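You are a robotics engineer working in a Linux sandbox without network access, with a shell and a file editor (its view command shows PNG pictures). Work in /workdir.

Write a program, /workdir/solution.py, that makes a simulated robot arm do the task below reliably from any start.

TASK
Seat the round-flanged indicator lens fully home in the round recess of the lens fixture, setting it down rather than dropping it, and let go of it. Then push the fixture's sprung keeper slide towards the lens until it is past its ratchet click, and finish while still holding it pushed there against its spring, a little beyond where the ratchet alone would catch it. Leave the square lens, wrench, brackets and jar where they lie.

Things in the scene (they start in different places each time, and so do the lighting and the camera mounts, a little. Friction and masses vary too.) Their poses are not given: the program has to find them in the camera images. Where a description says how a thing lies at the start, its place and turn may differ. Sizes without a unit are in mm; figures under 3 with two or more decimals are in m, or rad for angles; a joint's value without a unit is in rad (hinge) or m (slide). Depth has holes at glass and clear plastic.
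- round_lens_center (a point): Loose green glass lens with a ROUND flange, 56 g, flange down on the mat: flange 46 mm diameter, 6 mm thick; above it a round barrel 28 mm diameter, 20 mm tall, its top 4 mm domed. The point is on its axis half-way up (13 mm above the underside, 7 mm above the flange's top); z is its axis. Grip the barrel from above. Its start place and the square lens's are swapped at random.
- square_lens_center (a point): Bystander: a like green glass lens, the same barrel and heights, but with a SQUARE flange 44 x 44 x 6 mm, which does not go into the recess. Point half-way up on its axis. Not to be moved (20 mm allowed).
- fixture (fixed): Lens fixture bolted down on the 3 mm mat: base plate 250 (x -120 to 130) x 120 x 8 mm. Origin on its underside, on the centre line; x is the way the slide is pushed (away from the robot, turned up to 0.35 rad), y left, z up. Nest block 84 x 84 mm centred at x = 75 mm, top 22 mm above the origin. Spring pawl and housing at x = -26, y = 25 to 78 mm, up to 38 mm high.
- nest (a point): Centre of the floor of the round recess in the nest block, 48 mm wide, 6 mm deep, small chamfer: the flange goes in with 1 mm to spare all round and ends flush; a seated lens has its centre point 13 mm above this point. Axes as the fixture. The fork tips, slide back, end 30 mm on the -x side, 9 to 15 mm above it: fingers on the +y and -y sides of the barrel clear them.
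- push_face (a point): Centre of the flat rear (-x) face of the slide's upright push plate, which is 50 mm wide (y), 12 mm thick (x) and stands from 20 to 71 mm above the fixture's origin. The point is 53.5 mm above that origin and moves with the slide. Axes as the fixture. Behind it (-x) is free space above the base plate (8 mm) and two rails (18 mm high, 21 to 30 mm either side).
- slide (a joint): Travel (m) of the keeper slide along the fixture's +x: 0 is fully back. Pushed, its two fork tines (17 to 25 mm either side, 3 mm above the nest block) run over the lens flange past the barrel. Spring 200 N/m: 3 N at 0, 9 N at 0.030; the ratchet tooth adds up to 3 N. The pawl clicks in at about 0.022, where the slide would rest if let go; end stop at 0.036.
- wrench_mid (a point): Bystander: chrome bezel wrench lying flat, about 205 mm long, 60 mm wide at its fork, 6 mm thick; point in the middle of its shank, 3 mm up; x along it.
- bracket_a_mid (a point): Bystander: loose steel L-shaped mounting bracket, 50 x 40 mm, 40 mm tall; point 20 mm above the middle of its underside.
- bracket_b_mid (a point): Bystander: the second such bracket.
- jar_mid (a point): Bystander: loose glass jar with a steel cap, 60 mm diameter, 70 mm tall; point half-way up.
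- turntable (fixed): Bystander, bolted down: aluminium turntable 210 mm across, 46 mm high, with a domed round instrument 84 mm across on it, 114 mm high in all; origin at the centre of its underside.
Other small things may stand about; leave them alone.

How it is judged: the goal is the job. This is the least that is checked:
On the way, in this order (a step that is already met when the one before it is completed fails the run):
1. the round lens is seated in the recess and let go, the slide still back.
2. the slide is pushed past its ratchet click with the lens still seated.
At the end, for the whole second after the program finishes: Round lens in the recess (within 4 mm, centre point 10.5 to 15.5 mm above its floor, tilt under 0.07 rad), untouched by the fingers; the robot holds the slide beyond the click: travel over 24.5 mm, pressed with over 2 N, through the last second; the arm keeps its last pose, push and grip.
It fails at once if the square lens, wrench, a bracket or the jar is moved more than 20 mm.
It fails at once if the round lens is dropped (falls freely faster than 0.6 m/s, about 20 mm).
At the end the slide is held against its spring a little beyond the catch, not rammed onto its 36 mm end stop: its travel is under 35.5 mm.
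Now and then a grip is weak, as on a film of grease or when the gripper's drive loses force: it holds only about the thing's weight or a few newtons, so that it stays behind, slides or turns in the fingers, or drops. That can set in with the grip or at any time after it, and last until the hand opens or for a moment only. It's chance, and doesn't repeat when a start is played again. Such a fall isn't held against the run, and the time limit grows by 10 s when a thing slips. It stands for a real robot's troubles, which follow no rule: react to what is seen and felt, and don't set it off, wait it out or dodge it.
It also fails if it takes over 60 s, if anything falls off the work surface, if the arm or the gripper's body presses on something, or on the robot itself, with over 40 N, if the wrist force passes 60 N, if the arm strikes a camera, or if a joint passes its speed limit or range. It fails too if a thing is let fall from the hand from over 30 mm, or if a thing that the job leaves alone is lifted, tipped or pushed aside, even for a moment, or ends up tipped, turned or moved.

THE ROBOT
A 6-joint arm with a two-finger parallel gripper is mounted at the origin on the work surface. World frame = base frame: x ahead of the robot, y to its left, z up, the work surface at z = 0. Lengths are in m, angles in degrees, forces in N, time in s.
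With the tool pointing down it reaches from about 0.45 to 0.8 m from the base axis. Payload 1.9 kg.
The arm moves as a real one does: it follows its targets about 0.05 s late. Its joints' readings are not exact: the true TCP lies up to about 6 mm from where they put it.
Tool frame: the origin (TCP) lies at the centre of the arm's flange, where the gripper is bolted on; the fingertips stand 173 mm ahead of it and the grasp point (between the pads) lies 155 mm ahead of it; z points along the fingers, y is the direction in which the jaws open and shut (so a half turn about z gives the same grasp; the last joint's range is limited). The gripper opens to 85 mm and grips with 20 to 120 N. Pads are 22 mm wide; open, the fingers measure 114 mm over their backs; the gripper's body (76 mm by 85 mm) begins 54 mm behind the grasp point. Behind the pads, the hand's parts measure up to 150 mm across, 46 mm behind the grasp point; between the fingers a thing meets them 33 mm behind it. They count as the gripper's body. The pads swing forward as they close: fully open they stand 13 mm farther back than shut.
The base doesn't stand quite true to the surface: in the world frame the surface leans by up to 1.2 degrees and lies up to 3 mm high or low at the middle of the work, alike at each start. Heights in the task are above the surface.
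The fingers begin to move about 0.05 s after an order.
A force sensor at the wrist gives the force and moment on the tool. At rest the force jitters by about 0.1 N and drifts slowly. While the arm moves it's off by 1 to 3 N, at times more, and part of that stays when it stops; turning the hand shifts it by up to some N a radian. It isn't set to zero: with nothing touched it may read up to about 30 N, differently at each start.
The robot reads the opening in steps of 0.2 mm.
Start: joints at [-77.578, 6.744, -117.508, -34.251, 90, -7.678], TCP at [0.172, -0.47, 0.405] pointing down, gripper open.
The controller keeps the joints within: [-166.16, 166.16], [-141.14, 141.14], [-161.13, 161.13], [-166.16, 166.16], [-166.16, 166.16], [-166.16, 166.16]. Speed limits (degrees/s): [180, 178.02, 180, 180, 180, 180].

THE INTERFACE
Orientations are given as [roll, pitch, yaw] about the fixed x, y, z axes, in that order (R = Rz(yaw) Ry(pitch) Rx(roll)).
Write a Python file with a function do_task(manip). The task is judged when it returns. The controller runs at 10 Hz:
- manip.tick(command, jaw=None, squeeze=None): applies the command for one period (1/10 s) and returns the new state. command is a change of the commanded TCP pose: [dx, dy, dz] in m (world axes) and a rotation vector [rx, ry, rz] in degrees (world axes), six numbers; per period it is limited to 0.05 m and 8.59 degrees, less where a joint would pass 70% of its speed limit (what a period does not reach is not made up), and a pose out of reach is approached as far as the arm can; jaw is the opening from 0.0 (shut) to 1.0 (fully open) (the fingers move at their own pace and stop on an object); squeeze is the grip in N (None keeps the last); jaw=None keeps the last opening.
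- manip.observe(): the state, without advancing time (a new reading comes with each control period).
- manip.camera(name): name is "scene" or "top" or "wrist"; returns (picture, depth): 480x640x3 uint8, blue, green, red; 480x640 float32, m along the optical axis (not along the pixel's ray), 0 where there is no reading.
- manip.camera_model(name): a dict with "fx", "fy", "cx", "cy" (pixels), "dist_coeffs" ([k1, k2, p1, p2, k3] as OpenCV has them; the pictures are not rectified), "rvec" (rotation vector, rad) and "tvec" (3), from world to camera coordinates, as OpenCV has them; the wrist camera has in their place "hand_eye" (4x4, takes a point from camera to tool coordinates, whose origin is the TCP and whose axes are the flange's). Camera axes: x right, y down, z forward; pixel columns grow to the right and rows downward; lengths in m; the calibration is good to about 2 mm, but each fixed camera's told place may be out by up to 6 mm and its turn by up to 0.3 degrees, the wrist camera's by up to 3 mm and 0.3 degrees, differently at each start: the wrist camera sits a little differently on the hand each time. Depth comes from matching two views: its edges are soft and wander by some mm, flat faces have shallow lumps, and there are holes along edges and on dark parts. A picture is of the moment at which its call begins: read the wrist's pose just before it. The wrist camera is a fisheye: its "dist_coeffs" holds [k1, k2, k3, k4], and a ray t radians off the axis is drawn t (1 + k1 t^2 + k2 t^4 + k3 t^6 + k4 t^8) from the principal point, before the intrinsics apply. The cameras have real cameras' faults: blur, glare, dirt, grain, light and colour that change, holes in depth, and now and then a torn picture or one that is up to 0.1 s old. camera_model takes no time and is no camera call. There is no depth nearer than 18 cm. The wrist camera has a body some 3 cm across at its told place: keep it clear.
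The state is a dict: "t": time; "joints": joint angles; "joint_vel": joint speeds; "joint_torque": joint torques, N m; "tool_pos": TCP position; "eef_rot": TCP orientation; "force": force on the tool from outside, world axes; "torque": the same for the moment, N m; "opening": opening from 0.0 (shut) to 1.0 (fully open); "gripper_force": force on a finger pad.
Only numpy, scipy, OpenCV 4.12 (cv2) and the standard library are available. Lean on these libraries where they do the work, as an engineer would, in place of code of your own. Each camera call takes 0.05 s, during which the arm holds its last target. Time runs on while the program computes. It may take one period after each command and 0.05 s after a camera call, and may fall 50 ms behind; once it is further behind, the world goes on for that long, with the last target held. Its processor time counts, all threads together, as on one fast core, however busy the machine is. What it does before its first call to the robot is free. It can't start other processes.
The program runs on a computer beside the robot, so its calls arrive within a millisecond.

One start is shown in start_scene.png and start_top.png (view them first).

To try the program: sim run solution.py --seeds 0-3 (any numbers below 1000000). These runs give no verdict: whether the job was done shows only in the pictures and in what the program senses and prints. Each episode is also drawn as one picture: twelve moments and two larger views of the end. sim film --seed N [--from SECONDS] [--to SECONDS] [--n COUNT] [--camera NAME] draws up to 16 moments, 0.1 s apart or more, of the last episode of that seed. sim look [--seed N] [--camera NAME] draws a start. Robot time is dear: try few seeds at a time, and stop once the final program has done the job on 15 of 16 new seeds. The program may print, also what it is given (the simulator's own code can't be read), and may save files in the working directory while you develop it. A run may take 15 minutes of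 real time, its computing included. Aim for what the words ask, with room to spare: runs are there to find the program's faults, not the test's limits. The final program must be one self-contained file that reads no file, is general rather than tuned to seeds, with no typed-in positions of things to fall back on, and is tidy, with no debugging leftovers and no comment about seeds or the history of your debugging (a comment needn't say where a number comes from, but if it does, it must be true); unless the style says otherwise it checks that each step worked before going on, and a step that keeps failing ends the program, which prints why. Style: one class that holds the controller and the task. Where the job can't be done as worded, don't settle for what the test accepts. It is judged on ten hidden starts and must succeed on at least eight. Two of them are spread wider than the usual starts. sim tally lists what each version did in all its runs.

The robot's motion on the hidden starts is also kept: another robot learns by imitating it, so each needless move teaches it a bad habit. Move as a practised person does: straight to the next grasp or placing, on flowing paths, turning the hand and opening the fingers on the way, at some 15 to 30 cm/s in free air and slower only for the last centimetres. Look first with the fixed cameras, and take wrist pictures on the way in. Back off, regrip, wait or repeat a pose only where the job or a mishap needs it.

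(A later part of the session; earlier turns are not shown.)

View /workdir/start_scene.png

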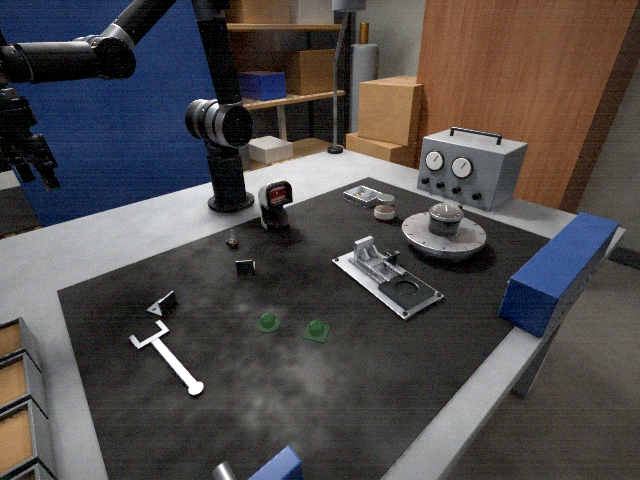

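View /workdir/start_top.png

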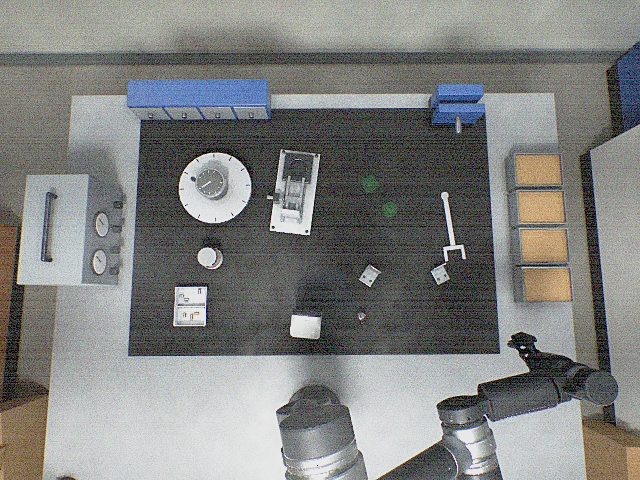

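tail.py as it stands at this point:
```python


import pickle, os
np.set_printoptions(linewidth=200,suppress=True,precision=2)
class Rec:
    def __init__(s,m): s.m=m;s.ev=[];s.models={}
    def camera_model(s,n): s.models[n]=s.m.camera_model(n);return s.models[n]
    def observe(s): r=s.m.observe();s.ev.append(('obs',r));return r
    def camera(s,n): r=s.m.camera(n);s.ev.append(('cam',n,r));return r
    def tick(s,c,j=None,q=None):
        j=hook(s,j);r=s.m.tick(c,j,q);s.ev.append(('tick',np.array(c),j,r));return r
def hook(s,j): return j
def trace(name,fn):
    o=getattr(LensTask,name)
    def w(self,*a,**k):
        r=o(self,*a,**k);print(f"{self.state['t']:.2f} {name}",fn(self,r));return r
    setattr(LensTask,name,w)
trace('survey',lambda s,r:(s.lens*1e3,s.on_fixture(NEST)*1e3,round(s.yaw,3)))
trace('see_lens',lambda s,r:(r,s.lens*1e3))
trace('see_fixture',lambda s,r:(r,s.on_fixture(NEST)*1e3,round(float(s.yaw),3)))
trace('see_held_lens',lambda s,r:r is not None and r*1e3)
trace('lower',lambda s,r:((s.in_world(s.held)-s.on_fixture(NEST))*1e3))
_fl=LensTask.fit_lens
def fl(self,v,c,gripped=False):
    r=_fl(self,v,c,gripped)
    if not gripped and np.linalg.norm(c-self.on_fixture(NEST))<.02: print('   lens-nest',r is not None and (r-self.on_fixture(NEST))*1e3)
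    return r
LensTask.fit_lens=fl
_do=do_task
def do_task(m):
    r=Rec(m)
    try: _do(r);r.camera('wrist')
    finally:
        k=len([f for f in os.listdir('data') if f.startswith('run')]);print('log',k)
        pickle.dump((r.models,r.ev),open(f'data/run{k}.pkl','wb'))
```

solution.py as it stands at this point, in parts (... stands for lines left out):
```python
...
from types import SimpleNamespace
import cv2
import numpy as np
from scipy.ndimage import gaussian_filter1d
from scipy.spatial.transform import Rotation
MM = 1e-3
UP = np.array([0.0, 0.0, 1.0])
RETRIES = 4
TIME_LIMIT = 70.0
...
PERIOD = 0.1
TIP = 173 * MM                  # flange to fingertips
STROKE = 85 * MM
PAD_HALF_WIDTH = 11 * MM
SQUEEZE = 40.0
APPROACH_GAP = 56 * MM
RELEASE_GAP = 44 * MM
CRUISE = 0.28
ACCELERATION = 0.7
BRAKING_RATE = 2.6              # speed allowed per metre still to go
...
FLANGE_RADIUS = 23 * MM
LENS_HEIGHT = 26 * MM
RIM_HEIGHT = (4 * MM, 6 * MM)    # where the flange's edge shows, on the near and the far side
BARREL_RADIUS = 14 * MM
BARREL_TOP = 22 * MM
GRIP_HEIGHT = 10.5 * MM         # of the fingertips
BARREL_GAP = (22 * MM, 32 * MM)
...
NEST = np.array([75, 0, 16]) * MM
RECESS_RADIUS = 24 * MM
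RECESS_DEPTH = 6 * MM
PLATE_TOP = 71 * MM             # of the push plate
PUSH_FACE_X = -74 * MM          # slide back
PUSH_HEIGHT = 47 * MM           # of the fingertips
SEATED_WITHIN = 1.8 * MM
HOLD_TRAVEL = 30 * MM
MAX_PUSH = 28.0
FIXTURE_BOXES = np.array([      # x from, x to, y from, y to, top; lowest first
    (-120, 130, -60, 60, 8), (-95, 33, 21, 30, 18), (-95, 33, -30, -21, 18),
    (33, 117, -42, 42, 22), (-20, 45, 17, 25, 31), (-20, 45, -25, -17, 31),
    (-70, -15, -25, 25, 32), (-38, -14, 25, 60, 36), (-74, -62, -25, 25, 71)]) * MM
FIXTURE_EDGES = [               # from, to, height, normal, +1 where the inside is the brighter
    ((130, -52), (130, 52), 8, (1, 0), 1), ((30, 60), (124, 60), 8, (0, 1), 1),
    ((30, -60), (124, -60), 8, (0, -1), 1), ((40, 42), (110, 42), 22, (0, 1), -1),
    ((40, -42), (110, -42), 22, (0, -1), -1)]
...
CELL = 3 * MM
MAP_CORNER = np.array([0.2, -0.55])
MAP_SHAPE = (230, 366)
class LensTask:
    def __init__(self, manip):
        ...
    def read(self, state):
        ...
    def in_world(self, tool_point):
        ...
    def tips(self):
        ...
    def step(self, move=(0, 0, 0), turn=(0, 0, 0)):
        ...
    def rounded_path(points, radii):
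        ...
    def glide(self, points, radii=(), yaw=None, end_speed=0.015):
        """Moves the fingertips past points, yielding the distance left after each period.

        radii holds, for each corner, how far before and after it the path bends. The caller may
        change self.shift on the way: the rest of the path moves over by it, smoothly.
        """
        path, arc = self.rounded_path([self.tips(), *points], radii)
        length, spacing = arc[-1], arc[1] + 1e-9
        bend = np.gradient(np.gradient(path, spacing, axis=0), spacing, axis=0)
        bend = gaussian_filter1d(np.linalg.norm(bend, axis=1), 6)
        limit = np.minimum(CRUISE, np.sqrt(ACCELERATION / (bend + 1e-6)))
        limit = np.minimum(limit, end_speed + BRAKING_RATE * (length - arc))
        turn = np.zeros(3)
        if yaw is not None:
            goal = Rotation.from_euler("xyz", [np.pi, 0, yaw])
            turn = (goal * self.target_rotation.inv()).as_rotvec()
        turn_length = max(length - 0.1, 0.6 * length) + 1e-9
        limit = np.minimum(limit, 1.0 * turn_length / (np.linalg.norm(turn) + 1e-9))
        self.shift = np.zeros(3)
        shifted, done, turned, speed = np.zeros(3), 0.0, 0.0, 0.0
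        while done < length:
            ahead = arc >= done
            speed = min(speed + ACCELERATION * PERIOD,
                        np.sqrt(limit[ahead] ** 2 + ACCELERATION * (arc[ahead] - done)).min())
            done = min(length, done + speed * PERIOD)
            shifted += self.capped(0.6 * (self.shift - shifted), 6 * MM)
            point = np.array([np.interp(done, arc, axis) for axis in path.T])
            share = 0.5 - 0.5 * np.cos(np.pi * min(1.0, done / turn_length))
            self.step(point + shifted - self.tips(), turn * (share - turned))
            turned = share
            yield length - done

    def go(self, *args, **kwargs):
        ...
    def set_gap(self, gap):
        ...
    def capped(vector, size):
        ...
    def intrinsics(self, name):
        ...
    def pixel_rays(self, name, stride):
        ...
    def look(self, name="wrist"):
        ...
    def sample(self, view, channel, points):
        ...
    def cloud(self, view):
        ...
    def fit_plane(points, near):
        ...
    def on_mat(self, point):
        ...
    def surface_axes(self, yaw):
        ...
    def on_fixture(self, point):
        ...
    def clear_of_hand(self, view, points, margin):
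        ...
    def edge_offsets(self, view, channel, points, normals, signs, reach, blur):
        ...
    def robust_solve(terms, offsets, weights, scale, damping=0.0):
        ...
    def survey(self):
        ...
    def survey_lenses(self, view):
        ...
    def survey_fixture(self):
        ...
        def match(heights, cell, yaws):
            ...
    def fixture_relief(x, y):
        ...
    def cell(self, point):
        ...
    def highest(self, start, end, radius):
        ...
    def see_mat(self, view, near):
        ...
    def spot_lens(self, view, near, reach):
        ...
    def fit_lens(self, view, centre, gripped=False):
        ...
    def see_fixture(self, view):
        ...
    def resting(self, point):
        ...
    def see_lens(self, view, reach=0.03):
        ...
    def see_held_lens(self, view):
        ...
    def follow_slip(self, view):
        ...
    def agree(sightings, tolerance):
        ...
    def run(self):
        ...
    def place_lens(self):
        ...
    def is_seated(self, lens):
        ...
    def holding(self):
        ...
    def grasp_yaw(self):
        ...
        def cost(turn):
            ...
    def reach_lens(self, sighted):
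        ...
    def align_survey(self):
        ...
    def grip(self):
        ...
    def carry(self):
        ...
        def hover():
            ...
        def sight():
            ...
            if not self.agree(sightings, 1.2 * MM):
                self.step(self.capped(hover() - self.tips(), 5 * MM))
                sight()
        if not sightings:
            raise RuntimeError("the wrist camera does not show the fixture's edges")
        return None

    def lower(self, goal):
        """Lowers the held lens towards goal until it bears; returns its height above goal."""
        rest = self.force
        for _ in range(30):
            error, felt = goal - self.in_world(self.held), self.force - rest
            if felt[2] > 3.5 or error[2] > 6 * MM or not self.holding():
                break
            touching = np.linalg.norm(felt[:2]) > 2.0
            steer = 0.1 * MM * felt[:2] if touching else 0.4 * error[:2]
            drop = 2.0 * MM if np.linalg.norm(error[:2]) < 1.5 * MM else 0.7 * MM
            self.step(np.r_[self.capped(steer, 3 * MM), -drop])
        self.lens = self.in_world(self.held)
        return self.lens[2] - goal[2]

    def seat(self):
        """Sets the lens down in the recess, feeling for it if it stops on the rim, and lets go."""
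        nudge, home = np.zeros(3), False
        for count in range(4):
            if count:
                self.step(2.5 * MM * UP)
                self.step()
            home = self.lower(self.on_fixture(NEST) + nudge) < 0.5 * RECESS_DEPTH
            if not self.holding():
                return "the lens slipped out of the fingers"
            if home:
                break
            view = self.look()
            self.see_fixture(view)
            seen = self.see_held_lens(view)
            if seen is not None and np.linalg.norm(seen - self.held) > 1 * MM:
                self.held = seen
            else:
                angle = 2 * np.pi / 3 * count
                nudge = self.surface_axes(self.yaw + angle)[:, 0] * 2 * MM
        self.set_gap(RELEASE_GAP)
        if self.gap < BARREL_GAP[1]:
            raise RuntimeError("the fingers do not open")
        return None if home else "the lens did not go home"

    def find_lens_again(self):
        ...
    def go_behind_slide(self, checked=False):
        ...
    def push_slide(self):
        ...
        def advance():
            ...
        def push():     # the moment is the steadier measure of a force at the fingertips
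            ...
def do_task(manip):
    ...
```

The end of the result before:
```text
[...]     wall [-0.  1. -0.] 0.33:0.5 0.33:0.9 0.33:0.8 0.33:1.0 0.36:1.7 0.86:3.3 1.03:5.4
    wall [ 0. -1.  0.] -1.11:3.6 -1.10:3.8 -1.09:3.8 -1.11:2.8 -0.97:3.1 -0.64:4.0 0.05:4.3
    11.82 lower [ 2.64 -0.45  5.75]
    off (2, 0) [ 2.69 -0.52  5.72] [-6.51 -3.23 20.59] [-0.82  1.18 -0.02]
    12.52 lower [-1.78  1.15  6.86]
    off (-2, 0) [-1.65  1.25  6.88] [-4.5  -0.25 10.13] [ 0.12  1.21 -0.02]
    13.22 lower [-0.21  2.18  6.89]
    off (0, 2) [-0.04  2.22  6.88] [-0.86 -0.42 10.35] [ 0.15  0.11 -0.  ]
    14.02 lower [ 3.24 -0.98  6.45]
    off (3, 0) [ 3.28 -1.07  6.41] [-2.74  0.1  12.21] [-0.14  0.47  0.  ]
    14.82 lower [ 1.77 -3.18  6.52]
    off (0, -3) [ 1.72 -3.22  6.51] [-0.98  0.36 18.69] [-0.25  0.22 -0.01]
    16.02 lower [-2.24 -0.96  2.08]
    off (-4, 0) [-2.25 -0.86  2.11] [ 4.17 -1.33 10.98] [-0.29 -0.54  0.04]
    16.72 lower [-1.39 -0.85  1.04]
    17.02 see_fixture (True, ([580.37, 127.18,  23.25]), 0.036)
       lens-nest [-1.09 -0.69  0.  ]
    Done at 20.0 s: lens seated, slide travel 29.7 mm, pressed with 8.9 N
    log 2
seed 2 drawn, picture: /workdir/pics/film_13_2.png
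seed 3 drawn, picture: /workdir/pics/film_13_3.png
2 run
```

```bash
cd /workdir; cat > tr.py <<'E'
import pickle,sys,numpy as np
from scipy.spatial.transform import Rotation as Ro
np.set_printoptions(linewidth=220,suppress=True,precision=2,formatter={'float':lambda x:'%6.2f'%x})
M,ev=pickle.load(open(f'data/run{sys.argv[1]}.pkl','rb'));t0,t1=map(float,sys.argv[2:4])
s=ev[0][1];P=s['tool_pos'].copy();R=Ro.from_euler('xyz',s['eef_rot'],degrees=True);ref=None
for e in ev:
    if e[0]=='tick':
        s=e[3];P=P+e[1][:3];R=Ro.from_rotvec(e[1][3:],degrees=True)*R
        if t0<=s['t']<=t1:
            a=np.arctan2(P[1],P[0])
            c=P+R.apply([0,0,.183]);m=s['tool_pos']+Ro.from_euler('xyz',s['eef_rot'],degrees=True).apply([0,0,.183])
            if ref is None: ref=c;A=Ro.from_rotvec([0,0,a]).as_matrix();J=s['joints'];F=s['force']
            print(f"{s['t']:.2f} cmd",(c-ref)@A*1e3,'meas',(m-ref)@A*1e3,'err',(m-c)@A*1e3,'J',s['joints']-J,'F',(s['force']-F)@A)
    elif e[0]=='cam' and t0<=s['t']<=t1: print('cam')
E
python3 tr.py 3 5.0 6.6;echo; python3 tr.py 3 12 16.2; echo; python3 tr.py 2 5.4 6.9; echo;  python3 tr.py 0 5.3 6.9
```

```text
5.02 cmd [  0.00   0.00   0.00] meas [ -2.76  -6.22   1.49] err [ -2.76  -6.22   1.49] J [  0.00   0.00   0.00   0.00   0.00   0.00] F [  0.00   0.00   0.00]
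5.12 cmd [  2.71  12.68  -2.55] meas [  1.16   8.13   0.16] err [ -1.56  -4.55   2.71] J [  1.35   0.57   0.83   0.19   0.00   1.36] F [  0.73  -0.51   0.30]
cam
5.27 cmd [  3.41  20.96  -7.31] meas [  2.08  17.50  -5.10] err [ -1.34  -3.47   2.22] J [  2.21   1.34   1.29   0.18  -0.00   2.23] F [  0.88  -0.42   0.96]
5.37 cmd [  3.91  25.31 -13.09] meas [  2.60  23.37 -10.76] err [ -1.31  -1.94   2.33] J [  2.75   2.16   1.40  -0.53   0.00   2.85] F [  0.63   0.72   0.27]
cam
5.52 cmd [  4.27  26.42 -18.63] meas [  3.43  25.91 -16.50] err [ -0.84  -0.51   2.13] J [  2.98   3.03   1.50  -1.37  -0.00   3.05] F [ -0.01  -0.02   1.28]
5.62 cmd [  4.31  26.39 -22.64] meas [  4.24  26.13 -20.73] err [ -0.07  -0.26   1.90] J [  3.01   3.69   1.55  -2.08  -0.01   3.12] F [  0.61   0.14   0.79]
5.72 cmd [  4.32  26.35 -25.64] meas [  4.23  26.01 -24.47] err [ -0.10  -0.35   1.18] J [  3.01   4.19   1.55  -2.57  -0.04   3.12] F [  0.95  -0.20   0.83]
5.82 cmd [  4.33  26.34 -25.81] meas [  4.20  26.01 -26.12] err [ -0.13  -0.33  -0.31] J [  3.01   4.42   1.55  -2.78  -0.04   3.12] F [  0.68   0.09   0.37]
5.92 cmd [  4.37  26.47 -27.81] meas [  4.69  25.98 -26.07] err [  0.32  -0.49   1.74] J [  3.01   4.47   1.55  -2.96  -0.04   3.12] F [  0.55  -0.12   1.12]
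6.02 cmd [  4.22  26.61 -29.81] meas [  4.83  26.00 -27.88] err [  0.61  -0.61   1.94] J [  3.01   4.73   1.55  -3.25  -0.04   3.12] F [  0.66   0.02   0.66]
6.12 cmd [  4.01  26.74 -31.81] meas [  4.84  26.37 -29.99] err [  0.83  -0.37   1.83] J [  3.05   5.03   1.55  -3.55  -0.04   3.12] F [  0.60   0.12   0.62]
6.22 cmd [  3.80  26.72 -33.81] meas [  5.00  26.54 -31.77] err [  1.20  -0.18   2.05] J [  3.06   5.30   1.55  -3.86  -0.04   3.12] F [  0.76  -0.02   0.67]
6.32 cmd [  3.53  26.64 -35.81] meas [  5.21  26.53 -33.42] err [  1.69  -0.11   2.40] J [  3.06   5.55   1.55  -4.18  -0.04   3.12] F [  0.70  -0.03   0.74]
6.42 cmd [  3.17  26.55 -37.81] meas [  4.98  26.54 -35.33] err [  1.81  -0.01   2.48] J [  3.06   5.80   1.49  -4.50  -0.04   3.12] F [  0.72   0.01   0.68]
6.52 cmd [  2.90  26.47 -39.81] meas [  4.74  26.58 -36.98] err [  1.84   0.11   2.83] J [  3.06   6.02   1.38  -4.90  -0.04   3.12] F [ -1.02  -0.08  11.26]

12.02 cmd [  0.00   0.00   0.00] meas [  0.99   1.63   0.63] err [  0.99   1.63   0.63] J [  0.00   0.00   0.00   0.00   0.00   0.00] F [  0.00   0.00   0.00]
12.12 cmd [ -0.14  -0.26  -0.00] meas [  0.99   1.63   0.63] err [  1.14   1.90   0.63] J [  0.00  -0.00   0.00  -0.00  -0.00  -0.02] F [  0.21  -0.00  -0.00]
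12.22 cmd [ -0.28  -0.53  -0.00] meas [  1.00   1.64   0.63] err [  1.28   2.16   0.63] J [  0.00  -0.00   0.00  -0.00  -0.00  -0.05] F [  0.33  -0.05   0.13]
12.32 cmd [ -0.42  -0.79  -0.00] meas [  1.00   1.63   0.63] err [  1.42   2.43   0.63] J [  0.00  -0.00   0.00  -0.00   0.00  -0.07] F [  0.29  -0.01   0.13]
12.42 cmd [ -0.56  -1.06  -0.01] meas [  0.91   1.58   0.58] err [  1.48   2.64   0.58] J [ -0.01  -0.00  -0.01  -0.00   0.00  -0.10] F [  1.46   1.23   1.14]
12.52 cmd [ -0.70  -1.32  -0.01] meas [  0.64   1.35   0.42] err [  1.34   2.67   0.43] J [ -0.04  -0.00  -0.08  -0.06   0.02  -0.19] F [  1.87   4.55   3.76]
12.62 cmd [ -0.50  -1.66  -0.01] meas [  0.41   0.91   0.34] err [  0.91   2.57   0.35] J [ -0.08  -0.01  -0.16  -0.17   0.03  -0.25] F [  0.26   6.60   7.75]
12.72 cmd [ -0.15  -1.74  -0.01] meas [  0.42   0.65   0.34] err [  0.57   2.39   0.35] J [ -0.10  -0.01  -0.16  -0.17   0.03  -0.26] F [  0.19   6.72   7.77]
12.82 cmd [  0.19  -1.66  -0.01] meas [  0.41   0.63   0.34] err [  0.23   2.29   0.35] J [ -0.11  -0.01  -0.16  -0.17   0.03  -0.26] F [  0.15   6.70   7.66]
12.92 cmd [  0.19  -1.66  10.14] meas [ -0.53   0.52   2.53] err [ -0.72   2.18  -7.61] J [ -0.12  -0.43  -0.16   0.48   0.02  -0.26] F [  2.76   5.55  -3.37]
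13.02 cmd [  0.19  -1.66  10.14] meas [  0.71  -0.27  10.94] err [  0.52   1.39   0.81] J [ -0.18  -1.44  -0.16   1.19   0.02  -0.30] F [  0.52   5.60   0.58]
13.12 cmd [  2.23  -1.55  10.14] meas [  0.60  -0.86  11.24] err [ -1.64   0.69   1.11] J [ -0.24  -1.50  -0.13   1.34   0.02  -0.31] F [ -0.17   5.49  -1.46]
13.22 cmd [  2.23  -1.55  10.14] meas [  1.87  -1.31  11.67] err [ -0.36   0.24   1.54] J [ -0.27  -1.44   0.14   1.51   0.02  -0.31] F [  0.27   5.30  -1.05]
13.32 cmd [  2.58  -1.08   8.14] meas [  2.02  -1.33  10.45] err [ -0.57  -0.24   2.32] J [ -0.28  -1.27   0.23   1.51   0.06  -0.31] F [  0.54   5.87  -0.77]
13.42 cmd [  2.88  -0.62   6.14] meas [  1.47  -1.27   6.86] err [ -1.41  -0.65   0.72] J [ -0.28  -0.86   0.34   1.45   0.06  -0.31] F [ -0.11   5.42  -1.25]
13.52 cmd [  3.39  -0.17   5.44] meas [  2.65  -1.40   5.74] err [ -0.74  -1.22   0.31] J [ -0.28  -0.58   0.48   1.16   0.06  -0.31] F [ -0.06   5.72   3.98]
13.62 cmd [  3.39  -0.17   5.44] meas [  3.61  -1.50   6.07] err [  0.22  -1.33   0.63] J [ -0.28  -0.52   0.59   1.11   0.06  -0.27] F [ -0.38   5.43   2.42]
13.72 cmd [  3.39  -0.17   9.85] meas [  3.67  -1.51   6.58] err [  0.28  -1.34  -3.28] J [ -0.28  -0.59   0.59   1.16   0.06  -0.24] F [  0.19   5.25  -1.23]
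13.82 cmd [  3.39  -0.17   9.85] meas [  3.62  -1.50   8.88] err [  0.23  -1.33  -0.98] J [ -0.28  -0.91   0.59   1.49   0.06  -0.22] F [  0.20   5.24  -0.84]
13.92 cmd [ -1.01   3.05   9.85] meas [  2.33  -0.85   9.67] err [  3.33  -3.90  -0.19] J [ -0.23  -1.14   0.32   1.47   0.06  -0.07] F [  0.99   5.16  -0.83]
14.02 cmd [ -1.01   3.05   9.85] meas [ -1.28   1.55   9.50] err [ -0.28  -1.51  -0.35] J [ -0.06  -1.45  -0.42   1.17   0.08   0.07] F [ -0.55   5.39  -1.31]
14.12 cmd [ -0.80   3.12   7.85] meas [ -0.67   2.02  10.21] err [  0.14  -1.10   2.36] J [ -0.01  -1.47  -0.45   0.98   0.09   0.07] F [  0.49   5.45  -1.04]
14.22 cmd [ -0.85   3.00   5.85] meas [  0.08   2.30   9.79] err [  0.93  -0.71   3.94] J [  0.02  -1.32  -0.45   0.65   0.09   0.07] F [  0.04   5.52  -0.95]
14.32 cmd [ -1.19   2.77   3.85] meas [ -0.06   2.39   7.14] err [  1.14  -0.38   3.29] J [  0.03  -0.97  -0.45   0.33   0.09   0.07] F [  0.56   5.75  -1.17]
14.42 cmd [ -1.48   2.51   1.85] meas [  0.58   2.23   5.63] err [  2.07  -0.27   3.77] J [  0.02  -0.67  -0.44  -0.11   0.08   0.07] F [ -2.61   1.94   9.75]
14.52 cmd [ -1.48   2.51   1.85] meas [  0.96   2.12   5.24] err [  2.44  -0.38   3.39] J [  0.02  -0.57  -0.44  -0.31   0.07   0.07] F [ -4.34  -0.26  12.14]
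14.62 cmd [ -1.48   2.51   7.10] meas [  0.80   2.20   5.84] err [  2.29  -0.31  -1.26] J [  0.02  -0.67  -0.45  -0.19   0.07   0.07] F [ -1.21   2.25   3.91]
14.72 cmd [ -1.48   2.51   7.10] meas [ -0.24   2.43   7.17] err [  1.24  -0.08   0.08] J [  0.03  -0.98  -0.50   0.28   0.09   0.07] F [  0.35   5.72  -0.86]
14.82 cmd [  0.68   2.63   7.10] meas [ -1.20   2.52   6.33] err [ -1.88  -0.11  -0.76] J [  0.03  -0.99  -0.50   0.54   0.09   0.07] F [ -0.34   5.61   0.07]
14.92 cmd [  0.68   2.63   7.10] meas [ -0.25   2.42   6.93] err [ -0.93  -0.21  -0.16] J [  0.03  -0.99  -0.27   0.77   0.09   0.07] F [ -0.13   5.62  -0.95]
15.02 cmd [  1.55   2.68   6.40] meas [  0.73   2.37   7.62] err [ -0.82  -0.31   1.23] J [  0.03  -0.99  -0.12   0.82   0.09   0.07] F [ -0.28   5.34  -0.80]
15.12 cmd [  2.03   2.75   4.40] meas [  2.01   2.61   7.07] err [ -0.02  -0.14   2.67] J [  0.07  -0.79   0.13   0.83   0.09   0.07] F [ -0.08   5.74  -0.37]
15.22 cmd [  1.99   2.72   2.40] meas [  3.38   2.57   6.08] err [  1.38  -0.15   3.68] J [  0.07  -0.51   0.33   0.63   0.09   0.07] F [ -1.37   5.84  13.85]
15.32 cmd [  1.99   2.72   2.40] meas [  4.22   2.48   6.04] err [  2.22  -0.24   3.65] J [  0.07  -0.41   0.40   0.45   0.09   0.07] F [ -2.07   5.51  15.97]
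15.42 cmd [  1.99   2.72   6.84] meas [  4.06   2.50   6.32] err [  2.06  -0.23  -0.51] J [  0.07  -0.47   0.39   0.54   0.09   0.07] F [  0.99   5.56   4.30]
15.52 cmd [  1.99   2.72   6.84] meas [  2.91   2.61   6.51] err [  0.92  -0.11  -0.32] J [  0.07  -0.64   0.39   0.99   0.09   0.07] F [  0.05   5.60  -0.31]
15.62 cmd [  2.72  -0.51   6.84] meas [  2.83   2.61   6.45] err [  0.11   3.12  -0.39] J [  0.07  -0.64   0.39   1.01   0.09   0.02] F [  0.49   5.31   2.01]
15.72 cmd [  2.72  -0.51   6.84] meas [  2.73   2.45   6.39] err [  0.01   2.96  -0.45] J [  0.06  -0.65   0.39   1.05   0.09  -0.20] F [  0.76   5.89   3.28]
15.82 cmd [  3.08  -1.74   6.14] meas [  2.65   1.68   6.37] err [ -0.43   3.43   0.23] J [ -0.01  -0.66   0.39   1.07   0.09  -0.23] F [  0.20   6.48   2.72]
15.92 cmd [  3.47  -2.66   5.44] meas [  2.92  -0.48   6.55] err [ -0.55   2.18   1.11] J [ -0.20  -0.65   0.43   1.08   0.09  -0.35] F [  0.25   6.18  -1.09]
16.02 cmd [  3.75  -2.72   3.44] meas [  3.59  -2.02   6.32] err [ -0.16   0.70   2.88] J [ -0.34  -0.56   0.56   1.07   0.09  -0.39] F [  0.02   5.17   0.77]
16.12 cmd [  3.77  -2.16   1.44] meas [  4.83  -2.44   5.47] err [  1.06  -0.28   4.03] J [ -0.36  -0.31   0.72   0.85   0.07  -0.39] F [-10.08   4.13  20.04]

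5.42 cmd [  0.00   0.00   0.00] meas [  1.00  -7.39   1.00] err [  1.00  -7.39   1.00] J [  0.00   0.00   0.00   0.00   0.00   0.00] F [  0.00   0.00   0.00]
5.52 cmd [ -1.63  12.91  -3.01] meas [ -0.24   7.51   0.58] err [  1.40  -5.41   3.58] J [  1.42  -0.02  -0.48  -0.67  -0.00   1.41] F [ -0.50  -0.55  -1.04]
cam
5.67 cmd [ -3.22  22.02  -8.37] meas [ -0.83  17.65  -2.05] err [  2.40  -4.37   6.31] J [  2.39   0.37  -0.84  -1.64  -0.00   2.36] F [  0.08  -1.29   0.47]
5.77 cmd [ -3.91  26.04 -14.76] meas [ -2.62  24.14  -9.48] err [  1.29  -1.90   5.28] J [  3.00   1.30  -1.17  -2.77   0.00   3.03] F [ -0.28  -0.48  -0.25]
cam
5.92 cmd [ -3.74  26.60 -20.18] meas [ -4.05  26.34 -17.57] err [ -0.31  -0.26   2.61] J [  3.21   2.33  -1.32  -3.70  -0.00   3.20] F [ -0.79  -0.24  -0.42]
6.02 cmd [ -3.64  26.57 -24.56] meas [ -3.69  26.32 -22.26] err [ -0.05  -0.26   2.30] J [  3.21   3.08  -1.32  -4.50  -0.00   3.24] F [ -0.33  -0.86  -0.97]
6.12 cmd [ -3.60  26.56 -27.66] meas [ -3.89  26.33 -26.55] err [ -0.28  -0.23   1.11] J [  3.21   3.69  -1.32  -5.05  -0.00   3.24] F [  0.02  -1.07  -0.69]
6.22 cmd [ -3.59  26.56 -27.83] meas [ -4.02  26.34 -28.41] err [ -0.44  -0.22  -0.57] J [  3.21   3.95  -1.32  -5.27  -0.00   3.24] F [ -0.38  -0.73  -0.89]
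6.32 cmd [ -3.41  26.64 -29.83] meas [ -3.58  26.31 -28.41] err [ -0.17  -0.33   1.42] J [  3.21   4.02  -1.32  -5.44  -0.00   3.24] F [ -0.21  -0.62  -0.21]
6.42 cmd [ -3.41  26.73 -31.83] meas [ -3.58  26.34 -30.41] err [ -0.17  -0.39   1.42] J [  3.21   4.32  -1.32  -5.74  -0.00   3.24] F [  0.08  -0.69  -0.81]
6.52 cmd [ -3.41  26.81 -33.83] meas [ -3.77  26.68 -32.81] err [ -0.36  -0.13   1.02] J [  3.24   4.66  -1.32  -6.04  -0.00   3.24] F [ -0.49  -0.74  -0.75]
6.62 cmd [ -3.33  26.76 -35.83] meas [ -3.86  26.83 -34.98] err [ -0.53   0.07   0.85] J [  3.26   4.98  -1.32  -6.34  -0.00   3.24] F [  0.06  -0.45  -0.32]
6.72 cmd [ -3.22  26.65 -37.83] meas [ -3.99  26.84 -37.13] err [ -0.77   0.19   0.70] J [  3.26   5.30  -1.32  -6.63  -0.00   3.24] F [ -0.16  -0.51  -0.67]
6.82 cmd [ -3.05  26.53 -39.83] meas [ -2.60  26.75 -37.76] err [  0.46   0.22   2.07] J [  3.26   5.56  -1.22  -7.03   0.00   3.24] F [ -1.58  -0.79   9.63]

5.30 cmd [  0.00   0.00   0.00] meas [ -1.13  -7.31  -0.76] err [ -1.13  -7.31  -0.76] J [  0.00   0.00   0.00   0.00   0.00   0.00] F [  0.00   0.00   0.00]
cam
5.45 cmd [ -2.81  13.85  -4.09] meas [ -0.83   7.55  -0.37] err [  1.98  -6.30   3.72] J [  1.31  -0.00  -0.33  -0.72  -0.00   1.30] F [  1.15  -0.58  -0.27]
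5.55 cmd [ -3.98  23.15  -9.55] meas [ -2.61  18.85  -3.49] err [  1.37  -4.29   6.07] J [  2.30   0.24  -0.94  -1.74   0.00   2.39] F [  0.99   0.25   0.65]
5.65 cmd [ -4.47  27.89 -15.91] meas [ -3.71  26.38 -10.54] err [  0.76  -1.51   5.37] J [  2.96   1.04  -1.16  -2.67   0.00   2.99] F [  1.04   0.71  -0.80]
cam
5.80 cmd [ -3.75  29.62 -21.77] meas [ -4.64  29.05 -18.87] err [ -0.89  -0.57   2.90] J [  3.19   2.01  -1.22  -3.48  -0.00   3.22] F [  0.62   0.27   0.12]
cam
5.95 cmd [ -3.28  29.86 -26.29] meas [ -5.04  29.69 -25.19] err [ -1.77  -0.17   1.10] J [  3.25   2.79  -1.22  -4.10  -0.00   3.32] F [ -0.13   0.55  -0.39]
6.05 cmd [ -3.09  29.91 -29.34] meas [ -4.28  29.78 -28.68] err [ -1.19  -0.13   0.66] J [  3.26   3.32  -1.11  -4.59  -0.00   3.32] F [  0.63   0.01   0.01]
6.15 cmd [ -3.01  29.93 -30.29] meas [ -3.90  29.87 -30.76] err [ -0.89  -0.06  -0.47] J [  3.27   3.63  -1.02  -4.82  -0.00   3.32] F [  0.42   0.51  -0.62]
6.25 cmd [ -2.53  29.97 -32.29] meas [ -2.91  29.96 -31.07] err [ -0.38  -0.01   1.23] J [  3.28   3.78  -0.91  -4.99  -0.00   3.35] F [  0.36   0.74   0.24]
6.35 cmd [ -2.54  29.97 -34.29] meas [ -2.23  30.04 -32.69] err [  0.31   0.07   1.60] J [  3.29   4.07  -0.81  -5.23  -0.00   3.35] F [  0.19   0.38  -0.43]
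6.45 cmd [ -2.89  29.93 -36.29] meas [ -2.15  30.06 -34.68] err [  0.74   0.13   1.62] J [  3.30   4.34  -0.81  -5.51  -0.00   3.35] F [  0.55   0.38  -0.50]
6.55 cmd [ -3.28  29.88 -38.29] meas [ -1.76  29.93 -36.05] err [  1.52   0.05   2.24] J [  3.30   4.57  -0.81  -5.84  -0.03   3.35] F [  0.47   0.71  -0.05]
6.65 cmd [ -3.86  29.89 -40.29] meas [ -1.54  29.87 -37.46] err [  2.32  -0.03   2.83] J [  3.29   4.79  -0.84  -6.18  -0.04   3.35] F [  0.09   0.10  -0.02]
6.75 cmd [ -4.56  29.94 -42.29] meas [ -2.62  29.93 -39.79] err [  1.94  -0.01   2.51] J [  3.30   5.00  -1.05  -6.55  -0.04   3.35] F [  0.66   0.35  -0.04]
6.85 cmd [ -4.72  29.95 -44.29] meas [ -3.01  29.97 -41.43] err [  1.71   0.02   2.87] J [  3.30   5.19  -1.20  -6.96  -0.04   3.35] F [ -1.12   0.85   9.60]
```

```bash
cd /workdir; python3 - <<'E'
s=open('solution.py').read()
a=s.index("    def lower(");b=s.index("        self.set_gap(RELEASE_GAP)")
s=s[:a]+'''    def lower(self, aim):
        """Lowers the held lens towards aim until it bears; tells whether it got down that far.

        The steering is proportional only: summing the error would wind up on the joints' stiction.
        """
        rest, give = self.force, np.zeros(2)
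        for _ in range(30):
            self.lens = self.in_world(self.held)
            error, felt = aim - self.lens, self.force - rest
            home = -error[2] < 0.5 * RECESS_DEPTH
            if felt[2] > (3.5 if home else 13.0) or error[2] > 6 * MM or not self.holding():
                break
            if np.linalg.norm(felt[:2]) > 2.0:
                give += self.capped(0.1 * MM * felt[:2], 0.5 * MM)
            commanded = self.target + self.target_rotation.apply(self.held)
            steer = (aim + 0.5 * error - commanded)[:2] + give
            free = felt[2] < 3.5 and np.linalg.norm(error[:2]) < 1.5 * MM
            self.step(np.r_[self.capped(steer, 3 * MM), -2.0 * MM if free else -0.8 * MM])
        return home

    def seat(self):
        """Sets the lens down in the recess, feeling for it if it stops on the rim, and lets go."""
        nudge = np.zeros(3)
        for tries_left in (3, 2, 1, 0):
            home = self.lower(self.on_fixture(NEST) + nudge)
            if not self.holding():
                return "the lens slipped out of the fingers"
            if home or not tries_left:
                break
            view = self.look()
            self.see_fixture(view)
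            seen = self.see_held_lens(view)
            if seen is not None:
                self.held = seen
            nudge = self.capped(0.5 * (self.on_fixture(NEST) - self.in_world(self.held)) * [1, 1, 0],
                                1 * MM)
            if np.linalg.norm(nudge) < 0.5 * MM:
                nudge = 1.5 * MM * self.surface_axes(self.yaw + 2 * np.pi / 3 * tries_left)[:, 0]
            self.step((self.position[2] - self.target[2] + 3 * MM) * UP)
            self.step()
'''+s[b:]
s=s.replace("            done = min(length, done + speed * PERIOD)\n","            done += speed * PERIOD\n            done = length if length - done < 0.5 * speed * PERIOD else done\n")
open('solution.py','w').write(s)
t=open('tail.py').read()
t=t.replace("((s.in_world(s.held)-s.on_fixture(NEST))*1e3)","(r,(s.in_world(s.held)-s.on_fixture(NEST))*1e3)")
open('tail.py','w').write(t)
E
cat solution.py tail.py > dev.py; sim run dev.py --seeds 4-7 | sed 's/array//g;s/np\.//g';sim run dev.py --seeds 0-0 | sed 's/array//g;s/np\.//g'
```

```text
seed 4: ran (10.52 s, 0.12 s of it while the program computed)
  peaks (forces smoothed over 0.04 s; joint_speed as a share of its limit): {'wrist_N': 21.82, 'joint_speed': 0.32}
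  printed:
    0.00 survey (([ 580.86, -186.72,   -2.33]), ([585.99, -18.96,  13.81]), float64(-0.325))
    2.07 see_lens (True, ([ 587.64, -185.72,    4.08]))
    2.32 see_lens (True, ([ 587.09, -185.83,    4.07]))
    3.47 see_held_lens [  0.02   0.05 184.01]
    4.62 see_held_lens [ -0.34   0.07 184.01]
    4.62 see_fixture (True, ([590.44, -16.5 ,  20.17]), -0.305)
    4.87 see_held_lens [ -0.26   0.08 184.01]
    4.87 see_fixture (True, ([590.95, -16.86,  20.12]), -0.305)
    5.92 lower (True_, ([ 1.28, -0.15, -0.18]))
    6.22 see_fixture (True, ([591.09, -17.01,  20.12]), -0.303)
       lens-nest [0.76 0.04 0.  ]
    Done at 9.2 s: lens seated, slide travel 29.7 mm, pressed with 8.8 N
    log 4
seed 5: ran (10.87 s, 0.12 s of it while the program computed)
  peaks (forces smoothed over 0.04 s; joint_speed as a share of its limit): {'wrist_N': 17.91, 'joint_speed': 0.35}
  printed:
    0.00 survey (([ 509.17, -255.  ,   -2.37]), ([666.75, 102.91,  15.25]), float64(-0.175))
    1.77 see_lens (True, ([ 514.32, -257.5 ,    3.9 ]))
    2.02 see_lens (True, ([ 513.57, -257.33,    4.04]))
    3.07 see_held_lens [  0.67   1.03 183.28]
    5.02 see_held_lens [ -0.1    1.19 183.27]
    5.02 see_fixture (False, ([671.  , 100.58,  22.31]), -0.175)
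    5.27 see_held_lens [  0.24   1.03 183.28]
    5.27 see_fixture (True, ([668.4 , 102.99,  22.24]), -0.165)
    5.42 see_held_lens [  0.35   0.95 183.28]
    5.42 see_fixture (True, ([668.43, 103.18,  22.25]), -0.164)
    6.37 lower (True_, ([ 0.58,  0.14, -0.06]))
    6.67 see_fixture (True, ([669.08, 103.02,  23.62]), -0.165)
       lens-nest [0.52 0.5  0.  ]
    Done at 9.5 s: lens seated, slide travel 29.8 mm, pressed with 8.6 N
    log 5
seed 6: ran (10.82 s, 0.12 s of it while the program computed)
  peaks (forces smoothed over 0.04 s; joint_speed as a share of its limit): {'wrist_N': 22.02, 'joint_speed': 0.34}
  printed:
    0.00 survey (([ 484.89, -272.82,    2.71]), ([628.5 ,  51.57,  18.71]), float64(-0.1))
    1.68 see_lens (False, ([ 484.89, -272.82,    2.71]))
    1.93 see_lens (False, ([ 484.89, -272.82,    2.71]))
    2.08 see_lens (True, ([ 486.32, -272.38,    7.39]))
    2.23 see_lens (True, ([ 486.58, -272.39,    7.46]))
    3.08 see_held_lens [  0.32   1.47 183.4 ]
    4.92 see_held_lens [  0.42   1.49 183.4 ]
    4.92 see_fixture (True, ([631.81,  51.07,  25.27]), -0.1)
    5.17 see_held_lens [ -0.08   1.06 183.4 ]
    5.17 see_fixture (True, ([632.4 ,  50.99,  25.32]), -0.099)
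    6.22 lower (True_, ([ 1.43,  0.14, -0.01]))
    6.53 see_fixture (True, ([632.31,  51.09,  24.93]), -0.098)
       lens-nest [0.37 0.55 0.  ]
    Done at 9.5 s: lens seated, slide travel 29.8 mm, pressed with 8.9 N
    log 6
seed 7: ran (10.82 s, 0.12 s of it while the program computed)
  peaks (forces smoothed over 0.04 s; joint_speed as a share of its limit): {'wrist_N': 24.14, 'joint_speed': 0.35}
  printed:
    0.00 survey (([ 566.97, -295.25,   -1.95]), ([675.33,   5.1 ,  15.24]), float64(-0.2))
    1.88 see_lens (False, ([ 566.97, -295.25,   -1.95]))
    2.12 see_lens (True, ([ 568.11, -292.81,    7.13]))
    2.27 see_lens (True, ([ 567.85, -292.85,    7.12]))
    3.23 see_held_lens [  0.86  -0.78 182.98]
    4.88 see_held_lens [  0.52  -0.77 182.98]
    4.88 see_fixture (False, ([676.2 ,   7.48,  24.32]), -0.2)
    5.12 see_held_lens [  0.63  -0.77 182.98]
    5.12 see_fixture (True, ([679.46,   6.2 ,  24.42]), -0.204)
    5.28 see_held_lens [  0.69  -0.8  182.98]
    5.28 see_fixture (True, ([679.89,   6.33,  24.49]), -0.208)
    6.22 lower (True_, ([ 1.22,  0.02, -0.13]))
    6.53 see_fixture (True, ([679.71,   6.6 ,  23.85]), -0.207)
       lens-nest [0.23 0.12 0.  ]
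    Done at 9.5 s: lens seated, slide travel 29.8 mm, pressed with 9.0 N
    log 7
seed 4 drawn, picture: /workdir/pics/film_17_4.png
seed 5 drawn, picture: /workdir/pics/film_17_5.png
seed 6 drawn, picture: /workdir/pics/film_17_6.png
seed 7 drawn, picture: /workdir/pics/film_17_7.png
4 run
seed 0: ran (11.39 s, 0.09 s of it while the program computed)
  peaks (forces smoothed over 0.04 s; joint_speed as a share of its limit): {'wrist_N': 19.25, 'joint_speed': 0.27}
  printed:
    0.00 survey (([ 607.21, -186.25,    3.32]), ([558.34,  93.25,  19.59]), float64(-0.35))
    2.14 see_lens (False, ([ 607.21, -186.25,    3.32]))
    2.39 see_lens (True, ([ 602.87, -187.47,    7.94]))
    2.54 see_lens (True, ([ 602.41, -187.84,    7.89]))
    3.49 see_held_lens [  1.74   1.38 183.03]
    5.04 see_held_lens [  0.39   1.35 183.03]
    5.04 see_fixture (True, ([550.43,  94.63,  23.34]), -0.357)
    5.29 see_held_lens [  0.88   1.16 183.03]
    5.29 see_fixture (True, ([551.51,  93.29,  23.18]), -0.354)
    5.44 see_held_lens [  0.74   1.16 183.03]
    5.44 see_fixture (True, ([551.99,  93.71,  21.84]), -0.352)
    5.59 see_held_lens [  0.89   1.13 183.03]
    5.59 see_fixture (True, ([551.62,  93.34,  23.19]), -0.351)
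    5.74 see_held_lens [  0.33   0.85 183.03]
    5.74 see_fixture (True, ([551.58,  93.37,  23.21]), -0.351)
    6.69 lower (True_, ([ 0.17, -0.06, -5.85]))
    6.99 see_fixture (True, ([552.2 ,  93.1 ,  24.51]), -0.353)
       lens-nest [0.51 0.43 0.  ]
    Done at 10.0 s: lens seated, slide travel 29.7 mm, pressed with 8.8 N
    log 8
seed 0 drawn, picture: /workdir/pics/film_18_0.png
1 run
```

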